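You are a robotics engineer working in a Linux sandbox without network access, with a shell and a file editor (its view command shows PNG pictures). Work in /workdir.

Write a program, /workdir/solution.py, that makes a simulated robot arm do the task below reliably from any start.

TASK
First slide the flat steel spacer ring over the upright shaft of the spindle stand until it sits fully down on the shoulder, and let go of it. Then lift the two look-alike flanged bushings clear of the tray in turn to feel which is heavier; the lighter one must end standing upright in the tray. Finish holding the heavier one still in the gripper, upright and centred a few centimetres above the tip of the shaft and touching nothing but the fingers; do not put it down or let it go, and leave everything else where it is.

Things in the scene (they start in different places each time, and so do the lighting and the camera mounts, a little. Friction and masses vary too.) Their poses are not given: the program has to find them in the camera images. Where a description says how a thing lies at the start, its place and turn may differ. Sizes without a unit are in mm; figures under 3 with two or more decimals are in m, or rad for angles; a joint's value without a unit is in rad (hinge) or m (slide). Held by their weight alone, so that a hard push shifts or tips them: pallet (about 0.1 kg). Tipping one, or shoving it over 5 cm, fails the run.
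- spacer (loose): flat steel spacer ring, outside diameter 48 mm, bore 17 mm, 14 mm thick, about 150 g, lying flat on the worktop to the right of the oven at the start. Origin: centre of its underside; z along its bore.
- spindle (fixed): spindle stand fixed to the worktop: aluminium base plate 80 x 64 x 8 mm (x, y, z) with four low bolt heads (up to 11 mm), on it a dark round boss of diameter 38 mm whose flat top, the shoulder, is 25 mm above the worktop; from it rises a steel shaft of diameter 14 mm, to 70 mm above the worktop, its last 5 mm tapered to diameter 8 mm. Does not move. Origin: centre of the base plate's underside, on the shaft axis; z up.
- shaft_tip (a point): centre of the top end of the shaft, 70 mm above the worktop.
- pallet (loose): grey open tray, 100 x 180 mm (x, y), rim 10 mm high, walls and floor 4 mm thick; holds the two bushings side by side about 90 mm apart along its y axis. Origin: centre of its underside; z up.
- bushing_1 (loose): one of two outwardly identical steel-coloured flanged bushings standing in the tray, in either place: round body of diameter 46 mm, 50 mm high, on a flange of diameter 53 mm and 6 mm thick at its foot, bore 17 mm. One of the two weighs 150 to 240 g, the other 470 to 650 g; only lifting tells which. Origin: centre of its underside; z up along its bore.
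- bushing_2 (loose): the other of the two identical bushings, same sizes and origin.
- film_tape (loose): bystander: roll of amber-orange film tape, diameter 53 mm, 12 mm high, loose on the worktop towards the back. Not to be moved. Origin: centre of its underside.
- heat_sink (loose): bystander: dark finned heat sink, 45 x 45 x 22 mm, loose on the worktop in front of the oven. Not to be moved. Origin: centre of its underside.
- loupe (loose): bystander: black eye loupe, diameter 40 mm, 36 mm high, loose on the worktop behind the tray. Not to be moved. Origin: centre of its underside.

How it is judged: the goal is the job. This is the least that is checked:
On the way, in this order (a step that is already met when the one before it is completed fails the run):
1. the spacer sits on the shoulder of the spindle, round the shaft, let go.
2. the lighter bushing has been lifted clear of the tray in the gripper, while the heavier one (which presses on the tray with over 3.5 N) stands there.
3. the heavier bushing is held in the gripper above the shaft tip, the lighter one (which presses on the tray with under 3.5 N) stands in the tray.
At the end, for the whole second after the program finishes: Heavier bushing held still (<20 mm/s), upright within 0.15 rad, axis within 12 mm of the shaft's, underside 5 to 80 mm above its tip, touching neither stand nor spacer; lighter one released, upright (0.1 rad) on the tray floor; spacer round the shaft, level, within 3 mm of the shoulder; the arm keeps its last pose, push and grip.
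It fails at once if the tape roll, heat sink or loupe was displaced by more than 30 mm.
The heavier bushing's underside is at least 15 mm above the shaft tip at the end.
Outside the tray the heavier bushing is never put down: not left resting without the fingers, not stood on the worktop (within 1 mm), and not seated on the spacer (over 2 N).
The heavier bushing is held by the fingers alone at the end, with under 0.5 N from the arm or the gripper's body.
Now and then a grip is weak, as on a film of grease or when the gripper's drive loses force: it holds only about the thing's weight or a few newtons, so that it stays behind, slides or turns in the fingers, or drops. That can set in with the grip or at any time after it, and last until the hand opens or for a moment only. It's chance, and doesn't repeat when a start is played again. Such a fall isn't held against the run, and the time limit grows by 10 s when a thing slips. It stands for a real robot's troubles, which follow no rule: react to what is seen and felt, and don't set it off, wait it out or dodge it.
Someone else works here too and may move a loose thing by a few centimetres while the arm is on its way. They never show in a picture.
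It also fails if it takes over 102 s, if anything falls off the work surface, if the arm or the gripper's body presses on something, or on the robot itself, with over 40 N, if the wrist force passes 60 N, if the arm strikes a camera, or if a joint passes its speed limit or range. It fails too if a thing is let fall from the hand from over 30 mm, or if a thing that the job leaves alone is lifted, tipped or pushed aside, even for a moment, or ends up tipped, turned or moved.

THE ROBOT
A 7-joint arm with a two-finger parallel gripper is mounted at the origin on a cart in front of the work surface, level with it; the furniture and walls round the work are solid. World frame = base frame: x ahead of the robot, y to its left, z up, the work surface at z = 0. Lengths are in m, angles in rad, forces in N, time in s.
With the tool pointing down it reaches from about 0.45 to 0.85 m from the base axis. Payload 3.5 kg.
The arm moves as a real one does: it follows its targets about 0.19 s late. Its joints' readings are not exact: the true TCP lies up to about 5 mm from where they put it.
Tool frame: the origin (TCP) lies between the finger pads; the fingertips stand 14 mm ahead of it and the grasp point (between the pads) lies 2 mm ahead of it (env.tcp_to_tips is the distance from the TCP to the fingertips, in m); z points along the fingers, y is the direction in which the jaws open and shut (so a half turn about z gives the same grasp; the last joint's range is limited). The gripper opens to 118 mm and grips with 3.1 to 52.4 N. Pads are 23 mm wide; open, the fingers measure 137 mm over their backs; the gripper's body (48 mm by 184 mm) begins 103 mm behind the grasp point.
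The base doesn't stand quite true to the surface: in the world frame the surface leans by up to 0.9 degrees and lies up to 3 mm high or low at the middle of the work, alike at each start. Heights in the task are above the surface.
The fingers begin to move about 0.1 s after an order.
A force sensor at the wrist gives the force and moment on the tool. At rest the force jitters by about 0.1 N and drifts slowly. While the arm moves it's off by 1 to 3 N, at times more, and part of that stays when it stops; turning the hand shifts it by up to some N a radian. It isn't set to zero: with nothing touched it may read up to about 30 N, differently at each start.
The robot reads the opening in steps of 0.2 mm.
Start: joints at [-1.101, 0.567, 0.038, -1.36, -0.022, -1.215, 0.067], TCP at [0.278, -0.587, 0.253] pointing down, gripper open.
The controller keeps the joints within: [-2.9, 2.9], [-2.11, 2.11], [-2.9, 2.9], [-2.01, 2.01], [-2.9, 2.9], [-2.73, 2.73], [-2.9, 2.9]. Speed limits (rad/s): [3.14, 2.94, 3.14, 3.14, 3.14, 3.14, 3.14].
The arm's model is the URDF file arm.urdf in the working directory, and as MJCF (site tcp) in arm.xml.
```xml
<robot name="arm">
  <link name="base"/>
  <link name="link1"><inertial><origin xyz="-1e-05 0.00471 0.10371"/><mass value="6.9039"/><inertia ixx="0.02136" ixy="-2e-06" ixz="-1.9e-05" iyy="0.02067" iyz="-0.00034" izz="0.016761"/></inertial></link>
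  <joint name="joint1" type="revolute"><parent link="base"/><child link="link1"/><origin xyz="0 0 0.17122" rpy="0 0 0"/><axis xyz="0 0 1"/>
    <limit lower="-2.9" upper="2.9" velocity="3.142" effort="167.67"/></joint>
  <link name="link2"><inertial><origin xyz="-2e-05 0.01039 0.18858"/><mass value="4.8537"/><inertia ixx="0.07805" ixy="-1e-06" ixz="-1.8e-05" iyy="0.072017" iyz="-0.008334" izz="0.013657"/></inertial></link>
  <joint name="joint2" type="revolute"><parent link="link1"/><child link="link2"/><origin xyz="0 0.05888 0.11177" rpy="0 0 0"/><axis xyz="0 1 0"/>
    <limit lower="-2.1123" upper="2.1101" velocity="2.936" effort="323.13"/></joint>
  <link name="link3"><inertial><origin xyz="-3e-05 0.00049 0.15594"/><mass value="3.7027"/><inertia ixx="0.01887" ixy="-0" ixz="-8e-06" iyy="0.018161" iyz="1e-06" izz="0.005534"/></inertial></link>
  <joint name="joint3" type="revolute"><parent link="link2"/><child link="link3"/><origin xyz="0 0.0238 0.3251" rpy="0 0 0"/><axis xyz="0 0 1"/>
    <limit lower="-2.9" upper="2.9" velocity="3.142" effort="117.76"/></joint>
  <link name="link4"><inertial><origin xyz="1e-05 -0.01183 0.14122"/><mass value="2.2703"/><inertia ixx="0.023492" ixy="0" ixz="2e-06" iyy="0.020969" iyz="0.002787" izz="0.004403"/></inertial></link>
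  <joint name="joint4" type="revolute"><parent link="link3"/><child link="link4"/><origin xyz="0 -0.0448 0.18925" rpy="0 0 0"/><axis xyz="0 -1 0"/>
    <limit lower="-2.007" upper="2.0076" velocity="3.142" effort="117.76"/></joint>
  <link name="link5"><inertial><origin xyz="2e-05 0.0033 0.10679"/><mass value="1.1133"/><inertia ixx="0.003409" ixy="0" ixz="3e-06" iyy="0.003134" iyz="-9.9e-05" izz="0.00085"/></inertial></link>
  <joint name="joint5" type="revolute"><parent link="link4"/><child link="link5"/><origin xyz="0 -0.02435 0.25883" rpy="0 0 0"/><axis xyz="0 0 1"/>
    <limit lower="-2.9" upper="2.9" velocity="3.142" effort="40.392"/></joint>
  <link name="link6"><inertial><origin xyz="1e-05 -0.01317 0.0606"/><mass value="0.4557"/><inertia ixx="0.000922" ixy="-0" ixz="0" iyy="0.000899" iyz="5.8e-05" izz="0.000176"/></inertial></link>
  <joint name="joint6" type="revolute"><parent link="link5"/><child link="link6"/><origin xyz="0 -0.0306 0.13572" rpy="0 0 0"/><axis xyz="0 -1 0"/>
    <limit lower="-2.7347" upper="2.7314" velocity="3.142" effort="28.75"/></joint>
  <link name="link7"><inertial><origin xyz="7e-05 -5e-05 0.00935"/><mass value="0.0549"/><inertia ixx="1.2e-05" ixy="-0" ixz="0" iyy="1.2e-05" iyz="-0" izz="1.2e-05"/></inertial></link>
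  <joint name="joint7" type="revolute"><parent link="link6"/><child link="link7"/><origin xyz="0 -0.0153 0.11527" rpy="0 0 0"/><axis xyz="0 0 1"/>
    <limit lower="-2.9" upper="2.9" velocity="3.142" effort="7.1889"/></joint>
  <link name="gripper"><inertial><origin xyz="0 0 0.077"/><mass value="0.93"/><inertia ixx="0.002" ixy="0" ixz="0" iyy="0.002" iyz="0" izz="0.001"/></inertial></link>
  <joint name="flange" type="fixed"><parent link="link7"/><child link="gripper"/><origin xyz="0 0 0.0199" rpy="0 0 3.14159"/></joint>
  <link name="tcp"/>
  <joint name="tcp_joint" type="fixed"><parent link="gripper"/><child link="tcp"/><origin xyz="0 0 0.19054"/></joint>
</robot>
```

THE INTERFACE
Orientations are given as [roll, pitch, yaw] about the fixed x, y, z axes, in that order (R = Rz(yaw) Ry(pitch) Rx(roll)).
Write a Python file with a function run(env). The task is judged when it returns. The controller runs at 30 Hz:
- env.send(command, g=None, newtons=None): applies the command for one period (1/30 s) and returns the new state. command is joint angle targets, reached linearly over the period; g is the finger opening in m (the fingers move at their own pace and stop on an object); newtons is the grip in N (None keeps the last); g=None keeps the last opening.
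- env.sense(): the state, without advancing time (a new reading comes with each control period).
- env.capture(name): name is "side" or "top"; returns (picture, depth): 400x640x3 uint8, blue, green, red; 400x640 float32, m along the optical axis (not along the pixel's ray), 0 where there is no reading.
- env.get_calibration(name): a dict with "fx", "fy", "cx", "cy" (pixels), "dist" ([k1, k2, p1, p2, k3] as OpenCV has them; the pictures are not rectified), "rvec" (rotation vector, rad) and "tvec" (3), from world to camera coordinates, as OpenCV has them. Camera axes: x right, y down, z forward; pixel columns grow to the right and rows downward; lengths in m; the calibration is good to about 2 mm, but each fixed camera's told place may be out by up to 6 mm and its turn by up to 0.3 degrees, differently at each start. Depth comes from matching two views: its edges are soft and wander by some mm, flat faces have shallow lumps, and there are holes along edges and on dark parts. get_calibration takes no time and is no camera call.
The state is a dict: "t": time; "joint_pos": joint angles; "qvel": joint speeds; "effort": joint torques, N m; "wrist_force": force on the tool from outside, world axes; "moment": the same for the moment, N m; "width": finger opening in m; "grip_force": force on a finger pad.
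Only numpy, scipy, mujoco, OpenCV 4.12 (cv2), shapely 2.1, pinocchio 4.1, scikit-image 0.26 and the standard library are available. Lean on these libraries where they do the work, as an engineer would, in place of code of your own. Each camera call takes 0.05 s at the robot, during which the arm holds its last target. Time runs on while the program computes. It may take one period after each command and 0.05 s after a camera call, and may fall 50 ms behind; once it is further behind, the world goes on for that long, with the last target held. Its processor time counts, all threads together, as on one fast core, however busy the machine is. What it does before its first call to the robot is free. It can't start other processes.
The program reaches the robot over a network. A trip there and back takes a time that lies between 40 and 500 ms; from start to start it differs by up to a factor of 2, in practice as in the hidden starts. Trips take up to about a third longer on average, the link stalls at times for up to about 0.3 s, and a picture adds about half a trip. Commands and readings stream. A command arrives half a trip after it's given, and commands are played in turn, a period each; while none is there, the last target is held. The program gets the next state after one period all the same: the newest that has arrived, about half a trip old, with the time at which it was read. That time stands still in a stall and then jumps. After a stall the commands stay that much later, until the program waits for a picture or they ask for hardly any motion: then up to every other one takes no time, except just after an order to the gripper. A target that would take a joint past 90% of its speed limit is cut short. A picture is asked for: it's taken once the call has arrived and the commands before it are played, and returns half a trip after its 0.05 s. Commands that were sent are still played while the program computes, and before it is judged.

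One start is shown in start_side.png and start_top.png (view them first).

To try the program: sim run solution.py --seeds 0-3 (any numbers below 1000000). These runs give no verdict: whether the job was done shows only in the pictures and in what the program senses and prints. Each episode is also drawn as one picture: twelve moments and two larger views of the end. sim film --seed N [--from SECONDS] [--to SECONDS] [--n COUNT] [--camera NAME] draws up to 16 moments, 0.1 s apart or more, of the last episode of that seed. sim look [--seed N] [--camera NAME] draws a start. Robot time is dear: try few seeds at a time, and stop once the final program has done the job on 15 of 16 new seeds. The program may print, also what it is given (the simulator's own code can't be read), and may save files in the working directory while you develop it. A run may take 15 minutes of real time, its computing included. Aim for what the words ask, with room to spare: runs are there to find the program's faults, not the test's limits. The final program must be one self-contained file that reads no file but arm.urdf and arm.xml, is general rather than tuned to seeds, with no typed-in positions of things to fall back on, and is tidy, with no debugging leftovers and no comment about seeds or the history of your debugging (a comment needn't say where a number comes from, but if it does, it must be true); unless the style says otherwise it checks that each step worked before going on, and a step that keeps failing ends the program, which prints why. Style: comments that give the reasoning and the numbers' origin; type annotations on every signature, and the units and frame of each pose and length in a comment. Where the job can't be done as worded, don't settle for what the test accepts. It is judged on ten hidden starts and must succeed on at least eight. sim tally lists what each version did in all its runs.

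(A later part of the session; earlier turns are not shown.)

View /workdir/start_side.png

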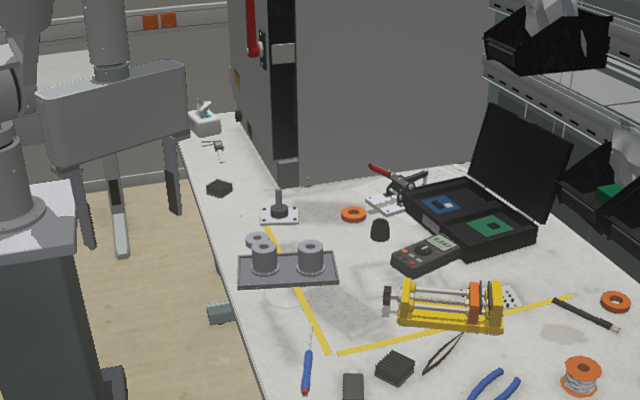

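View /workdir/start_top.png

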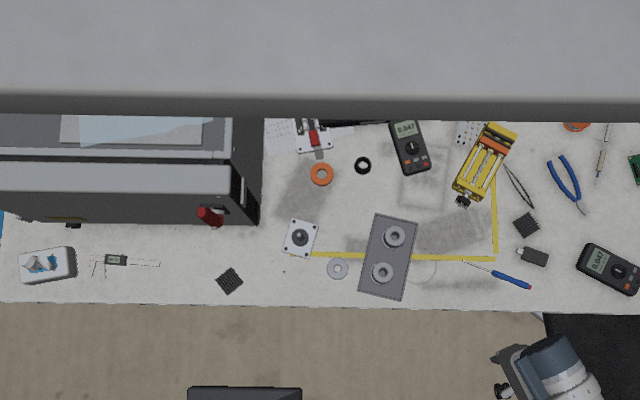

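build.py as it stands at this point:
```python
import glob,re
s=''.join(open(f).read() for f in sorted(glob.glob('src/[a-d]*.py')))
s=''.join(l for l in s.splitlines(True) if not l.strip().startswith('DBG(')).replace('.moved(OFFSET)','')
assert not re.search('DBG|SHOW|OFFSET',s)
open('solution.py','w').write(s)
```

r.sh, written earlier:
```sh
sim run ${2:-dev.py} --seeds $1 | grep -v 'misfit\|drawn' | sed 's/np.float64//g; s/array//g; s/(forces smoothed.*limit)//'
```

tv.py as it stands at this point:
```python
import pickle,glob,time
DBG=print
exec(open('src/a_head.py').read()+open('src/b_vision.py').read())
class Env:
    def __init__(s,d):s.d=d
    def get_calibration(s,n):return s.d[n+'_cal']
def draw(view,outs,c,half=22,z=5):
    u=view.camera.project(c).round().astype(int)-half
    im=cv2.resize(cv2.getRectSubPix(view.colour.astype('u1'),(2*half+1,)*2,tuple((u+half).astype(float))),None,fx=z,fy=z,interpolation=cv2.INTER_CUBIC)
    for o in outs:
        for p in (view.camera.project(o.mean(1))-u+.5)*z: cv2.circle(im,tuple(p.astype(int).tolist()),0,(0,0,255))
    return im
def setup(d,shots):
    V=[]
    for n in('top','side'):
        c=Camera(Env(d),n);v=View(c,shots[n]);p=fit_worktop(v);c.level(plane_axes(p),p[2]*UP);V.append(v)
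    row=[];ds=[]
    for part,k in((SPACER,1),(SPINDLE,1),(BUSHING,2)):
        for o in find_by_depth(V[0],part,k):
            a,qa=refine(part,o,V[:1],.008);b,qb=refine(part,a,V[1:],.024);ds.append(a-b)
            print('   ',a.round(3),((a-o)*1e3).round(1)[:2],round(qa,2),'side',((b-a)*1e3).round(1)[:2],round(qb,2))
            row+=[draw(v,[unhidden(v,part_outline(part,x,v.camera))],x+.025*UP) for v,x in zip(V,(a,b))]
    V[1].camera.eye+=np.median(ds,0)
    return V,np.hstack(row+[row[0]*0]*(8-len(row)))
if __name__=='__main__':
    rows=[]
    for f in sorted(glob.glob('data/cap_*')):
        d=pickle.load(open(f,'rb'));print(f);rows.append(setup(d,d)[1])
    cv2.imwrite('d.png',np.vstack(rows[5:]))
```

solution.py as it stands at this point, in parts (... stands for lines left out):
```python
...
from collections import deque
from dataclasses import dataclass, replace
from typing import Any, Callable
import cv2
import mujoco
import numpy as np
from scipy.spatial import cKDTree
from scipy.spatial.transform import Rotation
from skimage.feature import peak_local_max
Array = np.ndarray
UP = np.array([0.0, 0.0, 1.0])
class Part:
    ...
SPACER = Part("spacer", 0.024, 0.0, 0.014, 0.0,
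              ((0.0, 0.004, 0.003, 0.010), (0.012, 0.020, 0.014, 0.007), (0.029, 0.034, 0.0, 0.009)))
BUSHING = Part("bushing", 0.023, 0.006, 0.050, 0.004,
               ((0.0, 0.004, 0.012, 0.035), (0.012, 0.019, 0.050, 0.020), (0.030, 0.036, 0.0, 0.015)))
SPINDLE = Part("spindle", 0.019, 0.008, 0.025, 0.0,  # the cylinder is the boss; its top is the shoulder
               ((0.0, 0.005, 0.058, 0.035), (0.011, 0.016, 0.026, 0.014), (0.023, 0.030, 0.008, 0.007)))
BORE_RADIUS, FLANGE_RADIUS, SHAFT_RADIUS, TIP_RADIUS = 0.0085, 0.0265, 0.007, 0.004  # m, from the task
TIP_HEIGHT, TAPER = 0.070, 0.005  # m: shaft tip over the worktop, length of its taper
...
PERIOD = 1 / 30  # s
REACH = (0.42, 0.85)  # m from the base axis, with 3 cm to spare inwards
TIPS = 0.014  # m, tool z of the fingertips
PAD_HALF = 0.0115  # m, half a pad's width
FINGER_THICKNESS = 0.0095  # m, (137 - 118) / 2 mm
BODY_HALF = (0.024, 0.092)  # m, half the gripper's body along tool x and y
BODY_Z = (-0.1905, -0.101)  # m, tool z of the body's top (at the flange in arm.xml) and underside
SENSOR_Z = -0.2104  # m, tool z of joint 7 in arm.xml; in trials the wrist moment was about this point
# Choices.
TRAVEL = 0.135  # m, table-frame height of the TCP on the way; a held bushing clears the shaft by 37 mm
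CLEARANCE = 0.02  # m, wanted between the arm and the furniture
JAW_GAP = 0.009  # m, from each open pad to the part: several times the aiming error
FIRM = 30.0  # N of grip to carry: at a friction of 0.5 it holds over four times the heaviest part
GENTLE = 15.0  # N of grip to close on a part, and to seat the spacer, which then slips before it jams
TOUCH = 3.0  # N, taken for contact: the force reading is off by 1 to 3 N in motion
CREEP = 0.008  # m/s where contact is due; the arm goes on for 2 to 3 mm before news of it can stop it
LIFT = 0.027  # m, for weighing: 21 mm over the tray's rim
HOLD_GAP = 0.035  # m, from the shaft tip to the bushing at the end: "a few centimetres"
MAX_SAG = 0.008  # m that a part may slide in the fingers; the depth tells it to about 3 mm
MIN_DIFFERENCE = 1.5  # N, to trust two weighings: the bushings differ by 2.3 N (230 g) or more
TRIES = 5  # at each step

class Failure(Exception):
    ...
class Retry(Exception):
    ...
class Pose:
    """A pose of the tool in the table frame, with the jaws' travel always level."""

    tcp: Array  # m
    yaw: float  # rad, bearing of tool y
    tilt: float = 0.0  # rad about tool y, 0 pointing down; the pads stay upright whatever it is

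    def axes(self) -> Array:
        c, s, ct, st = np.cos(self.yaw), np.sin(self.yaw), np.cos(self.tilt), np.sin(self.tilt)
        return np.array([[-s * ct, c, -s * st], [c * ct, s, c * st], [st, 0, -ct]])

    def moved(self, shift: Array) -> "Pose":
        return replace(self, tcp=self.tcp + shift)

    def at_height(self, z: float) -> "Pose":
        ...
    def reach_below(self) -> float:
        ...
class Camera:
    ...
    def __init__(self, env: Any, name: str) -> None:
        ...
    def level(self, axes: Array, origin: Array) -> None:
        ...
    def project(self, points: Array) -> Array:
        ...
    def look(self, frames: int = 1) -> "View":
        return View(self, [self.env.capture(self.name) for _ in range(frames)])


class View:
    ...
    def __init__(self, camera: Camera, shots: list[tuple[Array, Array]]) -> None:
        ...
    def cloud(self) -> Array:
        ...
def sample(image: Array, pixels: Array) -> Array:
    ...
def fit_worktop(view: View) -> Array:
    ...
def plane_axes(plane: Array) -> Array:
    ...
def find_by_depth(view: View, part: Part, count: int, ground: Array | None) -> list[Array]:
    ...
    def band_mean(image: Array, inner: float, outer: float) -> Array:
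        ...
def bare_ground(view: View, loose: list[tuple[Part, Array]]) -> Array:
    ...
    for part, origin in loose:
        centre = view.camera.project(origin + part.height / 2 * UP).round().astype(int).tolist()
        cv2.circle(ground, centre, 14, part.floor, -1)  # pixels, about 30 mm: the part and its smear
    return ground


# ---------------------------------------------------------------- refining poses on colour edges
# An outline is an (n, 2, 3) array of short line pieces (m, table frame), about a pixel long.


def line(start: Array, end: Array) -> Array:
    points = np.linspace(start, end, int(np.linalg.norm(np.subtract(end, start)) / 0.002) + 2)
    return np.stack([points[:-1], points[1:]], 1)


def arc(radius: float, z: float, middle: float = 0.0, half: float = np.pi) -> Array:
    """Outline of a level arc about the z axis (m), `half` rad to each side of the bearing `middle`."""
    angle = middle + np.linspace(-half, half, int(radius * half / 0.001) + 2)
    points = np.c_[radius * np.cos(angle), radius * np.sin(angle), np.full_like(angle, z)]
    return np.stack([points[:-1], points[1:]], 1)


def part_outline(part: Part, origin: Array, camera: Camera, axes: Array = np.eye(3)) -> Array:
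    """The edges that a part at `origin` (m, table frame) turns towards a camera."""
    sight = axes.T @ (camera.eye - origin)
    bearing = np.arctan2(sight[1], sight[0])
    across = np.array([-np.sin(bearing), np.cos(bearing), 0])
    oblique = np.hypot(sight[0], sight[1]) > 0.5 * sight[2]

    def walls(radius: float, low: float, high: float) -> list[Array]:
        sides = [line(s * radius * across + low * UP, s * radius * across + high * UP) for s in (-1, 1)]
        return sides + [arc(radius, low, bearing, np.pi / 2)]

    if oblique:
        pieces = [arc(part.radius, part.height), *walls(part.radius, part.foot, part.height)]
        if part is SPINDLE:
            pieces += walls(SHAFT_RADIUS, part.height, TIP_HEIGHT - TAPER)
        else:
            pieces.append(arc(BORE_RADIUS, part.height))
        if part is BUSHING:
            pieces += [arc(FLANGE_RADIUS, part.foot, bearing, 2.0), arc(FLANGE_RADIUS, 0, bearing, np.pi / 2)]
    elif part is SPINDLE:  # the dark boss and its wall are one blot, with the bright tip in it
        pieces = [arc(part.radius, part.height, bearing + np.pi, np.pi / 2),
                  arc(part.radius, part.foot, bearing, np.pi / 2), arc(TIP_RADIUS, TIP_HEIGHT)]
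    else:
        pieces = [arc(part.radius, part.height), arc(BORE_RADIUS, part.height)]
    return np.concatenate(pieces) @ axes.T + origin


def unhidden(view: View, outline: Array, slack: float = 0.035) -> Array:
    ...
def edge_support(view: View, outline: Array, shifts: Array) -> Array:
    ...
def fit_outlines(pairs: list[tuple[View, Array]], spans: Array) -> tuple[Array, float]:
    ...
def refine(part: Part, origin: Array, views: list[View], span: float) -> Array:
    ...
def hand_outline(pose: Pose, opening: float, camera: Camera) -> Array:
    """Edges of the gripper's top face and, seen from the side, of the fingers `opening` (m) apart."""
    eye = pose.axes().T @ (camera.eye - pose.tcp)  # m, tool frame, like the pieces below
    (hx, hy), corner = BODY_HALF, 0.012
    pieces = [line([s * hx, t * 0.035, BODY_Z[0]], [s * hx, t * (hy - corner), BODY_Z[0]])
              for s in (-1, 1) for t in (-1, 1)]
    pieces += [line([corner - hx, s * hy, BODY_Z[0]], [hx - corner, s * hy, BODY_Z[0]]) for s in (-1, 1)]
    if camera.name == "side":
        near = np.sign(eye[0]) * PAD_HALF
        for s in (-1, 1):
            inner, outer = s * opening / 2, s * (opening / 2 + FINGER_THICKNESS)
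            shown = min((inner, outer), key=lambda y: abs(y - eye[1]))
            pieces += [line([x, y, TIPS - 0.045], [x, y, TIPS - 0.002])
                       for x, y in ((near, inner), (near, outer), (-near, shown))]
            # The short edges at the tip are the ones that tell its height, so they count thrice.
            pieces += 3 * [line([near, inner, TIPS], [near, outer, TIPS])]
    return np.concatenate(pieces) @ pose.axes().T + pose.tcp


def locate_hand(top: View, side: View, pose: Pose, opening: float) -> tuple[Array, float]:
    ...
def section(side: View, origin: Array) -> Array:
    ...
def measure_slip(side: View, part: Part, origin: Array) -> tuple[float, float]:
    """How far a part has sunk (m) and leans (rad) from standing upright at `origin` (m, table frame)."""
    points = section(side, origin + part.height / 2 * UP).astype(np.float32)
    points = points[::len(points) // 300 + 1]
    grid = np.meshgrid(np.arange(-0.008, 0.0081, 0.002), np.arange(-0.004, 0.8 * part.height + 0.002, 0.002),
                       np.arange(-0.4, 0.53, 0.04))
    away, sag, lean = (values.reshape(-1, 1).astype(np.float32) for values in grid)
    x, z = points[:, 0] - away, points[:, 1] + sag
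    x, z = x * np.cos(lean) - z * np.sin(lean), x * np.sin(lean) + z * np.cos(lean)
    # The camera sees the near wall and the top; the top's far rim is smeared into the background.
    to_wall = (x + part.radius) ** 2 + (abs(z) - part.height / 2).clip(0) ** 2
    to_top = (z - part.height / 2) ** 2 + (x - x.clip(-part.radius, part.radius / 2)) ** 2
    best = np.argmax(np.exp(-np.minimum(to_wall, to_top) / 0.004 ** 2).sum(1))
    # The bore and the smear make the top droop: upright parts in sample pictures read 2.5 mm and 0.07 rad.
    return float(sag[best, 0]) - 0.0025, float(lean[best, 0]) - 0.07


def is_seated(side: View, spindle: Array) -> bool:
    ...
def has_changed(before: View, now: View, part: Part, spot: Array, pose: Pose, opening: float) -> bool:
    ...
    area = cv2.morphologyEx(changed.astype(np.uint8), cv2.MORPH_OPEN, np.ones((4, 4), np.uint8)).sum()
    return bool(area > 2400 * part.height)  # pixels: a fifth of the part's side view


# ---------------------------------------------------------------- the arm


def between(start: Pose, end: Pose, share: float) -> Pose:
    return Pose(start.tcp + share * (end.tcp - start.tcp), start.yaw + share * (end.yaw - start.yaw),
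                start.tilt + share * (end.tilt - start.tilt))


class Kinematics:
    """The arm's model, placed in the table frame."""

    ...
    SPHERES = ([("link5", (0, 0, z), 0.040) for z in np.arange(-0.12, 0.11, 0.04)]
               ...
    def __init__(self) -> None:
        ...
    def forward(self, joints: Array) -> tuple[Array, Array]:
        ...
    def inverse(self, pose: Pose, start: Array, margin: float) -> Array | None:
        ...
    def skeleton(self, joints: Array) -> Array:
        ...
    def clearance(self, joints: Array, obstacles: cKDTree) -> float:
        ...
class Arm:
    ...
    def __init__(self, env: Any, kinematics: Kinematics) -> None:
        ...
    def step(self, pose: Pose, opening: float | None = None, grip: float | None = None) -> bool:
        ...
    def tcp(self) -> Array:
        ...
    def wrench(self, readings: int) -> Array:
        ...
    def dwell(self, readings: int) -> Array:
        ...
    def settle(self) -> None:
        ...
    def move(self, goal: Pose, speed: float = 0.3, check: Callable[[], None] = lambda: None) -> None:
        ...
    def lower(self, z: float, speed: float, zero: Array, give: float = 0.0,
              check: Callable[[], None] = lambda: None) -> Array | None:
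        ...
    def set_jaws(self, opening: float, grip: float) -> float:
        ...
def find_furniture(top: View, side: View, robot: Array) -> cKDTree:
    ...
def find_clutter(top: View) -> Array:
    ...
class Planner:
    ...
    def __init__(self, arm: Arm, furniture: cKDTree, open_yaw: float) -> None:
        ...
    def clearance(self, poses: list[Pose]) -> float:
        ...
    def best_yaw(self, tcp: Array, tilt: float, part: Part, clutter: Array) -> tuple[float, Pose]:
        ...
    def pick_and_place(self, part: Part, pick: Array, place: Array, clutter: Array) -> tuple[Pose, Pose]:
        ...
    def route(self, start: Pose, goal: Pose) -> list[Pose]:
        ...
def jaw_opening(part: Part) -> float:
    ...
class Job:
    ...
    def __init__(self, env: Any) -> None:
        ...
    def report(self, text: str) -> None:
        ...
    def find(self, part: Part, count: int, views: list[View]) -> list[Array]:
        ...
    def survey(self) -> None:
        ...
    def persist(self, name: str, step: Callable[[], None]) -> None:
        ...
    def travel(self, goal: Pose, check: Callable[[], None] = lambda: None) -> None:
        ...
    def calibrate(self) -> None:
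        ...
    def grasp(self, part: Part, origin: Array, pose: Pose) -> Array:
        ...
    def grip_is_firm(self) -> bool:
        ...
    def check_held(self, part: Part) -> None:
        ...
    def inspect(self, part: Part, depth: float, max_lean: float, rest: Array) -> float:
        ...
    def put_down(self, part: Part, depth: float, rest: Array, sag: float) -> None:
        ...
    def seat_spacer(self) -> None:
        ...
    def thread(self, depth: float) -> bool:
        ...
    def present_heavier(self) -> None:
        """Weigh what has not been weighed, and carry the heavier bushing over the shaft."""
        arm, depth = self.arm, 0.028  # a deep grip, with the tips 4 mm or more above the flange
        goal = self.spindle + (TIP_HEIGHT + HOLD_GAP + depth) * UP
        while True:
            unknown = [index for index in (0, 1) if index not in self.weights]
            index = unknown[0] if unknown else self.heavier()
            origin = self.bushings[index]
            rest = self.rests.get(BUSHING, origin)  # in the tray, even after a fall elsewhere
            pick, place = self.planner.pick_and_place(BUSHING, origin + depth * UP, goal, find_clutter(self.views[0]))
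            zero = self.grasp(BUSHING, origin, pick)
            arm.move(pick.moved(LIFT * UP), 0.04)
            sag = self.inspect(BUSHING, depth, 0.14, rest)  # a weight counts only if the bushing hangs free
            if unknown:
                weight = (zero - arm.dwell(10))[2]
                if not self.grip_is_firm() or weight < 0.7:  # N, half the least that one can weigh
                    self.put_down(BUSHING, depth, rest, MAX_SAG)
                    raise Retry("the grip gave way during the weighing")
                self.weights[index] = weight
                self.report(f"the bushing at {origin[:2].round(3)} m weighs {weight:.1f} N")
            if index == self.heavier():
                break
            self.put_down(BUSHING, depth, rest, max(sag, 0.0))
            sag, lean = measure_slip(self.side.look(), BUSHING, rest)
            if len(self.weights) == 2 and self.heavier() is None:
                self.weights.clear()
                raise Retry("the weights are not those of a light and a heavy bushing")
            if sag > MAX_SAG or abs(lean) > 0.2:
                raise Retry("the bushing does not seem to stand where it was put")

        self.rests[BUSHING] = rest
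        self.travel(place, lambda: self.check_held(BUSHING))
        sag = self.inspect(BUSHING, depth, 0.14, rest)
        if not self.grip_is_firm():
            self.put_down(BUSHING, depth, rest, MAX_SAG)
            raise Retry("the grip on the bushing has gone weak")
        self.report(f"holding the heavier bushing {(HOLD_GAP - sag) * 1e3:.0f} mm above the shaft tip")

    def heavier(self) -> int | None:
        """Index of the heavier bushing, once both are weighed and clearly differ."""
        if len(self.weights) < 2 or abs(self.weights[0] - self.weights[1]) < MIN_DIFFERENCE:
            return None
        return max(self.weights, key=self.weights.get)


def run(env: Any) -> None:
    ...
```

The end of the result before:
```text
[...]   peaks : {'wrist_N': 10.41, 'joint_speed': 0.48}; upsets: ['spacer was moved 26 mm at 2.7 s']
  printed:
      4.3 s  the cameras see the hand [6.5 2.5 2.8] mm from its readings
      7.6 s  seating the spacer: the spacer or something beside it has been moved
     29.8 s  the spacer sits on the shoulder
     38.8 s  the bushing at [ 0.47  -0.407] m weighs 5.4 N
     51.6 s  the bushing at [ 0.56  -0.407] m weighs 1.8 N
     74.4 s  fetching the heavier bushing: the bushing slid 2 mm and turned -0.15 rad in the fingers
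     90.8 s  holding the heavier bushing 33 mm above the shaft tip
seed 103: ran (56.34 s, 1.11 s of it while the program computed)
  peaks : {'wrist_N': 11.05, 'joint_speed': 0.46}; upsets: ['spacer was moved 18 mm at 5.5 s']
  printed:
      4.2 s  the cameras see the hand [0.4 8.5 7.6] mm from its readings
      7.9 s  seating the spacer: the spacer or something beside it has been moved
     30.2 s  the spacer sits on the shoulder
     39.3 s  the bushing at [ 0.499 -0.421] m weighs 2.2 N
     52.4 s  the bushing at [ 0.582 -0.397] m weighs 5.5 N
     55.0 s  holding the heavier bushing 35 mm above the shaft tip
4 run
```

```bash
cd /workdir; cp $(ls -t pics/film_*_102.png | head -1) t.png; f=$(sim film --seed 102 --from 66.5 --to 67 --n 2 | awk '{print $2}'); cp $f s.png
```

View /workdir/t.png

View /workdir/s.png

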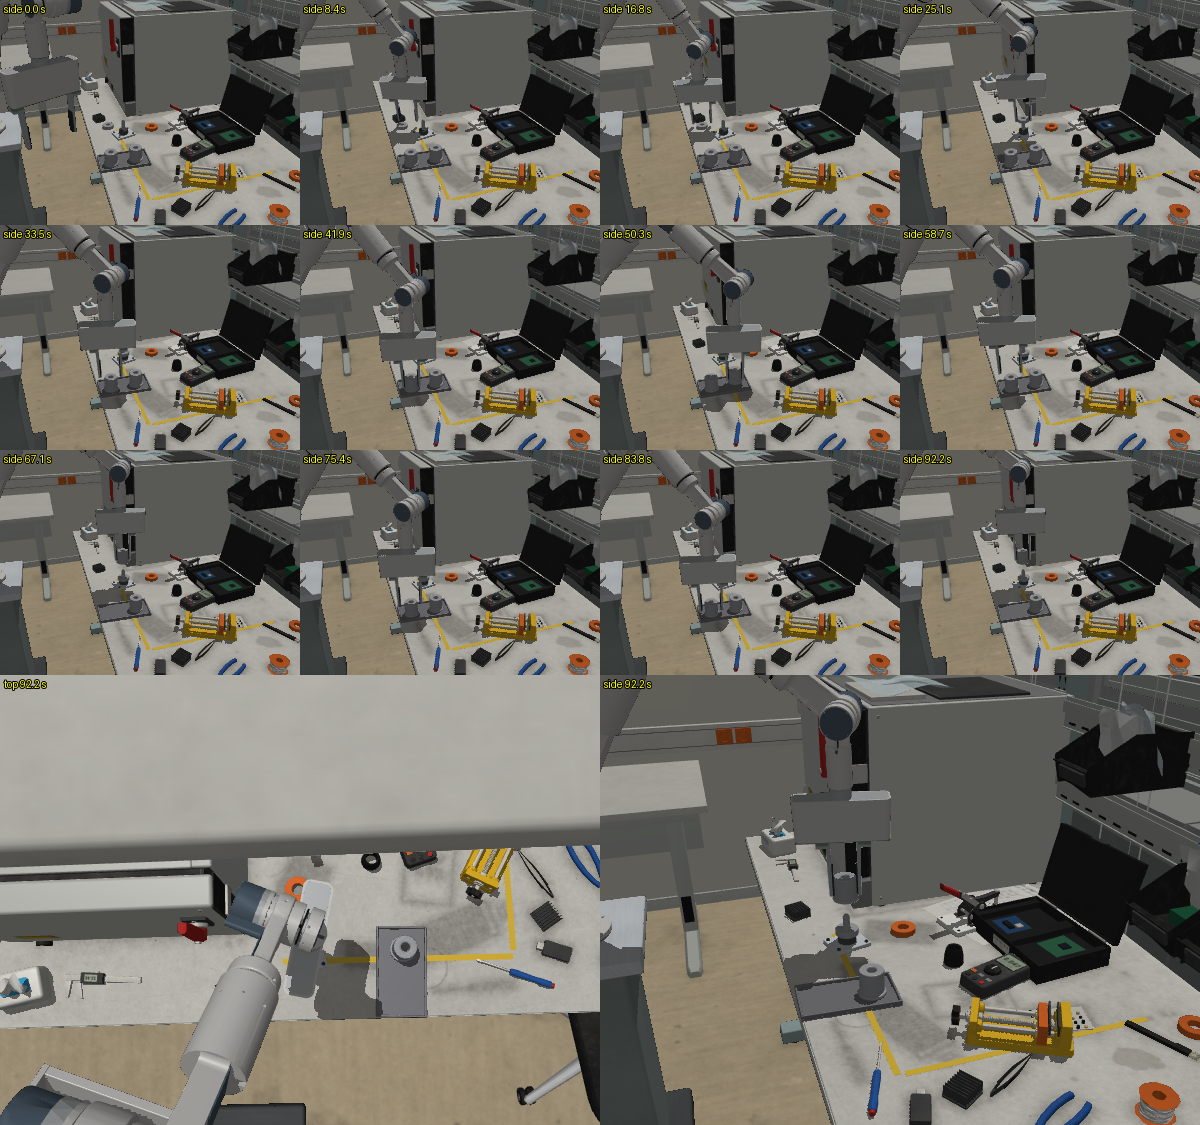

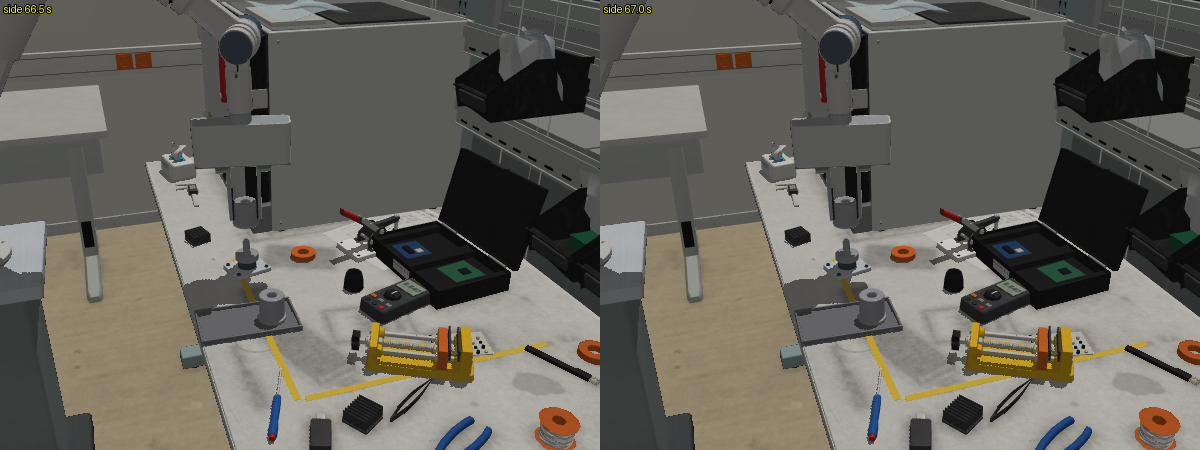

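```bash
cd /workdir; python - <<'E'
def rep(f,*prs):
    s=open(f).read()
    for a,b in prs:
        assert a in s,a
        s=s.replace(a,b)
    open(f,'w').write(s)
rep('src/b_vision.py',("read 2.5 mm and 0.07 rad.","read 2.5 mm low."),("float(lean[best, 0]) - 0.07","float(lean[best, 0])"),("np.arange(-0.4, 0.53, 0.04)","np.arange(-0.48, 0.49, 0.04)"),
 (", axes: Array = np.eye(3))",")"),("axes.T @ (camera.eye - origin)\n    bearing","camera.eye - origin\n    bearing"),("np.concatenate(pieces) @ axes.T + origin","np.concatenate(pieces) + origin"),
 ("def line(start: Array, end: Array) -> Array:\n",'def line(start: Array, end: Array) -> Array:\n    """Outline of the straight edge between two points (m), in their frame."""\n'),
 ("pieces (m, table frame), about","pieces (m), about"),
 ('''        return View(self, [''','''        """Take `frames` pictures and average them against the noise."""\n        return View(self, ['''),
 ("    grid = np.meshgrid(","    # Try every shift along the view (m), sag (m) and lean (rad) that the fingers leave room for.\n    grid = np.meshgrid("),
 ("= BODY_HALF, 0.012\n","= BODY_HALF, 0.012  # the corners are rounded, and the wrist covers the middle\n"))
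rep('src/a_head.py',("    def axes(self) -> Array:\n",'    def axes(self) -> Array:\n        """The tool\'s axes as columns, in the table frame."""\n'),
 ("TRIES = 5","SPLIT = 3.5  # N, between the light bushing (1.5 to 2.4 N) and the heavy one (4.6 to 6.4 N)\nTRIES = 5"),
 ("the arm goes on for 2 to 3 mm before","the arm goes on for about 2 mm before"))
rep('src/c_arm.py',("share: float) -> Pose:\n",'share: float) -> Pose:\n    """The pose a `share` (0 to 1) of the straight way from one to another."""\n'))
rep('src/d_job.py',("abs(lean) > 0.2:","abs(lean) > 0.25:  # rad; flange and floor add about 0.1 to the reading"),
 ('''        if len(self.weights) < 2 or abs(self.weights[0] - self.weights[1]) < MIN_DIFFERENCE:
            return None
''','''        if len(self.weights) < 2:
            return None
        light, heavy = sorted(self.weights.values())
        if heavy - light < MIN_DIFFERENCE or not light < SPLIT < heavy:
            return None
'''),
 ("        goal = self.spindle + (TIP","        max_lean = 0.14  # rad; the task allows 0.15, and upright bushings read up to 0.08 in the fingers\n        goal = self.spindle + (TIP"),("depth, 0.14, rest","depth, max_lean, rest"))
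E
cat src/*.py > dev.py; python build.py; awk 'length>120' solution.py; sh r.sh 200-207 solution.py
```

```text
seed 200: ran (77.02 s, 1.29 s of it while the program computed)
  peaks : {'wrist_N': 15.33, 'joint_speed': 0.48}
  printed:
      4.3 s  the cameras see the hand [-4.6 -7.4  6.4] mm from its readings
     21.6 s  the spacer sits on the shoulder
     31.4 s  the bushing at [ 0.582 -0.347] m weighs 6.3 N
     46.3 s  fetching the heavier bushing: the bushing slid 26 mm and turned 0.08 rad in the fingers
     59.5 s  the bushing at [ 0.496 -0.328] m weighs 2.3 N
     75.6 s  holding the heavier bushing 38 mm above the shaft tip
seed 201: ran (60.89 s, 1.11 s of it while the program computed)
  peaks : {'wrist_N': 10.45, 'joint_speed': 0.5}
  printed:
      4.4 s  the cameras see the hand [-0.3  0.8  5.4] mm from its readings
     22.1 s  the spacer sits on the shoulder
     31.3 s  the bushing at [ 0.616 -0.368] m weighs 6.0 N
     43.5 s  the bushing at [ 0.527 -0.372] m weighs 2.0 N
     59.5 s  holding the heavier bushing 35 mm above the shaft tip
seed 202: ran (49.25 s, 1.07 s of it while the program computed)
  peaks : {'wrist_N': 12.33, 'joint_speed': 0.44}
  printed:
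      4.8 s  the cameras see the hand [ 3.5 -4.5  8.1] mm from its readings
     22.6 s  the spacer sits on the shoulder
     32.1 s  the bushing at [ 0.582 -0.423] m weighs 2.7 N
     45.2 s  the bushing at [ 0.497 -0.437] m weighs 5.4 N
     47.8 s  holding the heavier bushing 35 mm above the shaft tip
seed 203: ran (71.15 s, 1.89 s of it while the program computed)
  peaks : {'wrist_N': 11.46, 'joint_speed': 0.49}; upsets: ['spacer was moved 23 mm at 2.6 s']
  printed:
      4.5 s  the cameras see the hand [0.1 9.7 4.9] mm from its readings
      7.5 s  seating the spacer: the spacer or something beside it has been moved
     30.4 s  the spacer sits on the shoulder
     40.3 s  the bushing at [ 0.575 -0.421] m weighs 5.8 N
     53.6 s  the bushing at [ 0.487 -0.419] m weighs 2.3 N
     69.7 s  holding the heavier bushing 35 mm above the shaft tip
seed 204: ran (50.13 s, 0.82 s of it while the program computed)
  peaks : {'wrist_N': 14.61, 'joint_speed': 0.47}
  printed:
      4.7 s  the cameras see the hand [ 5.4 -2.7  2.2] mm from its readings
     22.2 s  the spacer sits on the shoulder
     32.1 s  the bushing at [ 0.502 -0.425] m weighs 2.4 N
     45.5 s  the bushing at [ 0.586 -0.426] m weighs 5.5 N
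     48.7 s  holding the heavier bushing 35 mm above the shaft tip
seed 205: ran (70.53 s, 1.18 s of it while the program computed)
  peaks : {'wrist_N': 13.12, 'joint_speed': 0.48}; upsets: ['spacer was moved 21 mm at 2.8 s']
  printed:
      4.5 s  the cameras see the hand [-1.1 -3.3  6.8] mm from its readings
      7.4 s  seating the spacer: the spacer or something beside it has been moved
     29.9 s  the spacer sits on the shoulder
     39.5 s  the bushing at [ 0.566 -0.421] m weighs 6.2 N
     52.8 s  the bushing at [ 0.483 -0.411] m weighs 2.2 N
     69.1 s  holding the heavier bushing 33 mm above the shaft tip
seed 206: ran (55.24 s, 1.31 s of it while the program computed)
  peaks : {'wrist_N': 9.18, 'joint_speed': 0.52}; upsets: ['spacer was moved 22 mm at 2.5 s']
  printed:
      4.3 s  the cameras see the hand [-1.9 -3.7  1.9] mm from its readings
      7.7 s  seating the spacer: the spacer or something beside it has been moved
     29.3 s  the spacer sits on the shoulder
     38.4 s  the bushing at [ 0.595 -0.364] m weighs 1.8 N
     50.9 s  the bushing at [ 0.511 -0.356] m weighs 4.8 N
     53.9 s  holding the heavier bushing 35 mm above the shaft tip
seed 207: ran (57.86 s, 0.8 s of it while the program computed)
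  peaks : {'wrist_N': 16.07, 'joint_speed': 0.48}; upsets: ['spacer was moved 16 mm at 2.7 s']
  printed:
      4.5 s  the cameras see the hand [-2.8 -3.3  4.4] mm from its readings
      7.4 s  seating the spacer: the spacer or something beside it has been moved
     30.2 s  the spacer sits on the shoulder
     39.9 s  the bushing at [ 0.561 -0.412] m weighs 2.2 N
     53.4 s  the bushing at [ 0.481 -0.427] m weighs 5.9 N
     56.4 s  holding the heavier bushing 35 mm above the shaft tip
8 run
```

```bash
cd /workdir; sh r.sh 208-215 solution.py; sim tally | tail -3; python - <<'E'
import cv2,glob,numpy as np
T=[]
for s in range(200,216):
    im=cv2.imread(glob.glob('pics/film_*_%d.png'%s)[0])[830:1050,760:980];im=cv2.resize(im,None,fx=2,fy=2,interpolation=cv2.INTER_CUBIC);cv2.putText(im,str(s),(5,20),0,.7,(0,255,255),2);T.append(im)
cv2.imwrite('t.png',np.vstack([np.hstack(T[k:k+4]) for k in range(0,16,4)]))
E
```

View /workdir/t.png

```text
seed 208: ran (64.56 s, 0.87 s of it while the program computed)
  peaks : {'wrist_N': 12.97, 'joint_speed': 0.52}
  printed:
      4.8 s  the cameras see the hand [-1.3 -2.3  4.1] mm from its readings
     23.3 s  the spacer sits on the shoulder
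     33.5 s  the bushing at [ 0.501 -0.338] m weighs 6.4 N
     47.2 s  the bushing at [ 0.584 -0.324] m weighs 2.3 N
     63.1 s  holding the heavier bushing 35 mm above the shaft tip
seed 209: ran (59.95 s, 0.85 s of it while the program computed)
  peaks : {'wrist_N': 11.27, 'joint_speed': 0.49}
  printed:
      4.5 s  the cameras see the hand [-1.9 -7.6  4.9] mm from its readings
     21.9 s  the spacer sits on the shoulder
     30.6 s  the bushing at [ 0.476 -0.398] m weighs 5.9 N
     43.2 s  the bushing at [ 0.559 -0.422] m weighs 1.9 N
     58.6 s  holding the heavier bushing 33 mm above the shaft tip
seed 210: ran (69.92 s, 0.84 s of it while the program computed)
  peaks : {'wrist_N': 15.25, 'joint_speed': 0.47}; upsets: ['spacer was moved 23 mm at 3.0 s']
  printed:
      4.8 s  the cameras see the hand [ -1.6 -11.6   9.7] mm from its readings
      7.7 s  seating the spacer: the spacer or something beside it has been moved
     30.5 s  the spacer sits on the shoulder
     40.4 s  the bushing at [ 0.487 -0.458] m weighs 5.3 N
     54.0 s  the bushing at [ 0.574 -0.43 ] m weighs 1.7 N
     68.5 s  holding the heavier bushing 33 mm above the shaft tip
seed 211: ran (57.45 s, 1.19 s of it while the program computed)
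  peaks : {'wrist_N': 14.86, 'joint_speed': 0.5}; upsets: ['spacer was moved 22 mm at 3.7 s']
  printed:
      4.7 s  the cameras see the hand [-1.1 -4.5  1.5] mm from its readings
      8.0 s  seating the spacer: the spacer or something beside it has been moved
     30.9 s  the spacer sits on the shoulder
     40.2 s  the bushing at [ 0.481 -0.41 ] m weighs 2.3 N
     53.5 s  the bushing at [ 0.573 -0.399] m weighs 6.6 N
     56.0 s  holding the heavier bushing 31 mm above the shaft tip
seed 212: ran (47.87 s, 0.91 s of it while the program computed)
  peaks : {'wrist_N': 9.52, 'joint_speed': 0.5}
  printed:
      4.4 s  the cameras see the hand [ 1.1 -2.6  0.7] mm from its readings
     21.4 s  the spacer sits on the shoulder
     30.2 s  the bushing at [ 0.608 -0.375] m weighs 1.9 N
     43.2 s  the bushing at [ 0.53  -0.401] m weighs 5.8 N
     46.5 s  holding the heavier bushing 35 mm above the shaft tip
seed 213: ran (64.91 s, 1.23 s of it while the program computed)
  peaks : {'wrist_N': 15.07, 'joint_speed': 0.52}
  printed:
      5.4 s  the cameras see the hand [-2.  -0.3  2.2] mm from its readings
     23.6 s  the spacer sits on the shoulder
     33.3 s  the bushing at [ 0.568 -0.324] m weighs 6.0 N
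     47.1 s  the bushing at [ 0.483 -0.32 ] m weighs 2.2 N
     63.5 s  holding the heavier bushing 35 mm above the shaft tip
seed 214: ran (71.78 s, 1.05 s of it while the program computed)
  peaks : {'wrist_N': 12.76, 'joint_speed': 0.68}; upsets: ['spacer was moved 24 mm at 2.8 s']
  printed:
      4.8 s  the cameras see the hand [-2.6 -5.8  9.3] mm from its readings
      7.7 s  seating the spacer: the spacer or something beside it has been moved
     30.8 s  the spacer sits on the shoulder
     40.4 s  the bushing at [ 0.462 -0.429] m weighs 5.1 N
     53.7 s  the bushing at [ 0.547 -0.401] m weighs 2.5 N
     70.3 s  holding the heavier bushing 35 mm above the shaft tip
seed 215: ran (72.86 s, 1.13 s of it while the program computed)
  peaks : {'wrist_N': 14.75, 'joint_speed': 0.51}; upsets: ['spacer was moved 25 mm at 2.6 s']
  printed:
      4.3 s  the cameras see the hand [-1.2  0.3  5.2] mm from its readings
      7.2 s  seating the spacer: the spacer or something beside it has been moved
     29.4 s  the spacer sits on the shoulder
     42.0 s  fetching the heavier bushing: the bushing slid 17 mm and turned -0.00 rad in the fingers
     55.2 s  the bushing at [ 0.504 -0.428] m weighs 1.6 N
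     68.5 s  the bushing at [ 0.585 -0.407] m weighs 5.5 N
     71.5 s  holding the heavier bushing 33 mm above the shaft tip
8 run
version 11, dev_a.py: 1 runs, on seeds 20; peak wrist force 16 N, highest fall 0 mm, largest shift of a thing to be left alone 0 mm
version 12, solution.py: 4 runs, on seeds 100-103; peak wrist force 11 N, highest fall 0 mm, largest shift of a thing to be left alone 0 mm
version 13, solution.py as it stands: 16 runs, on seeds 200-215; peak wrist force 16 N, highest fall 0 mm, largest shift of a thing to be left alone 0 mm
```

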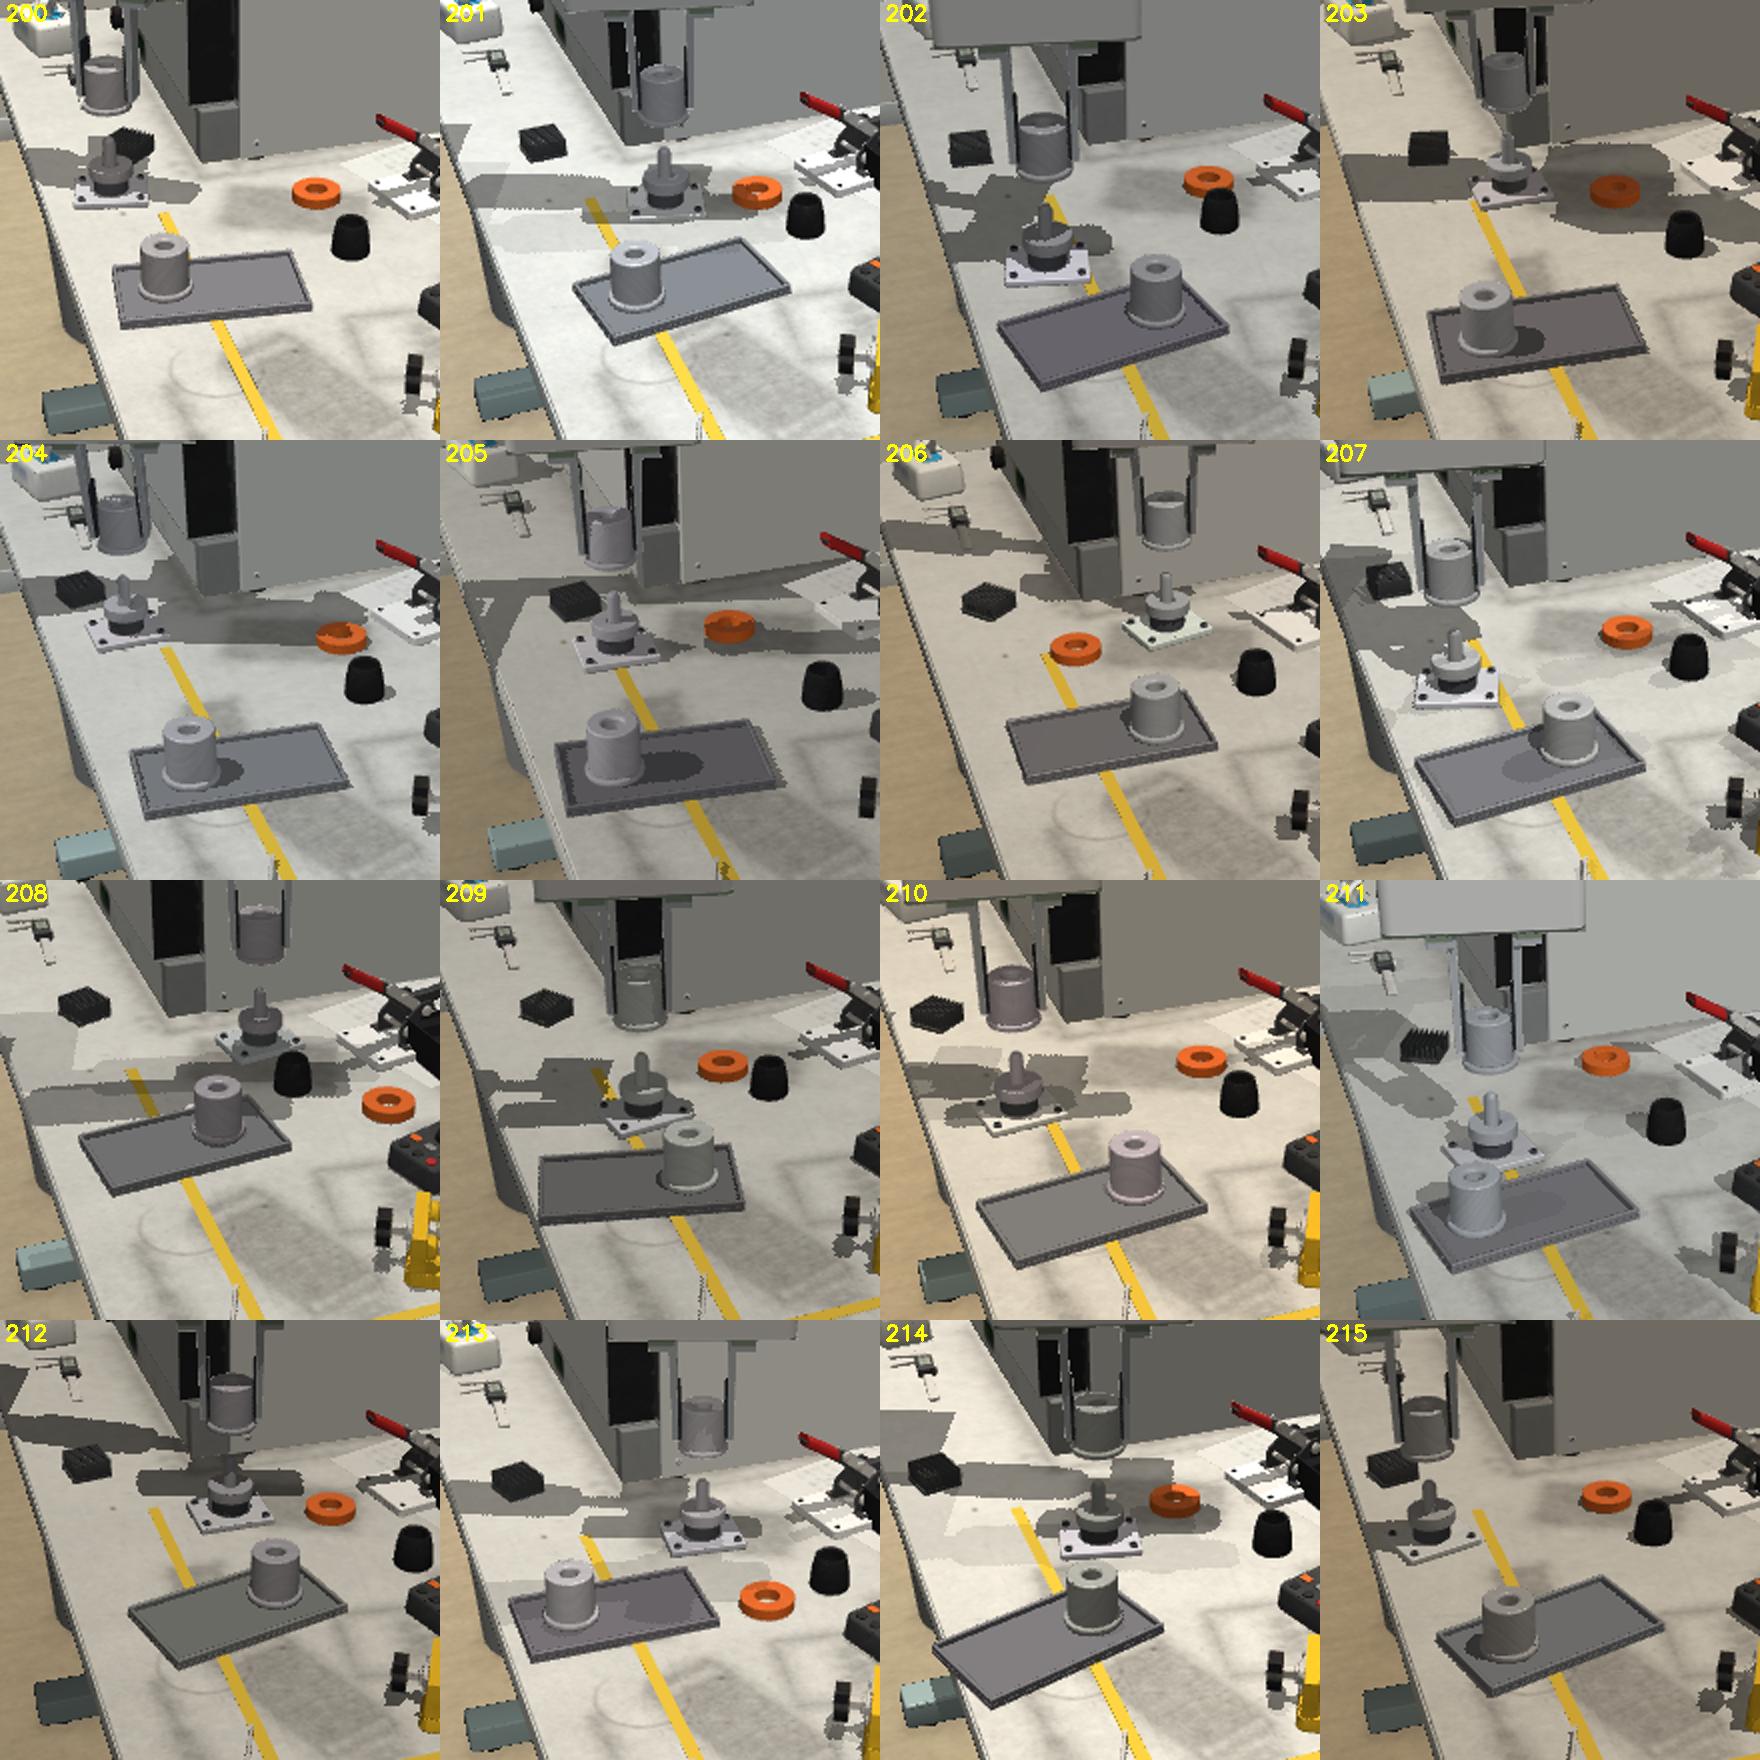

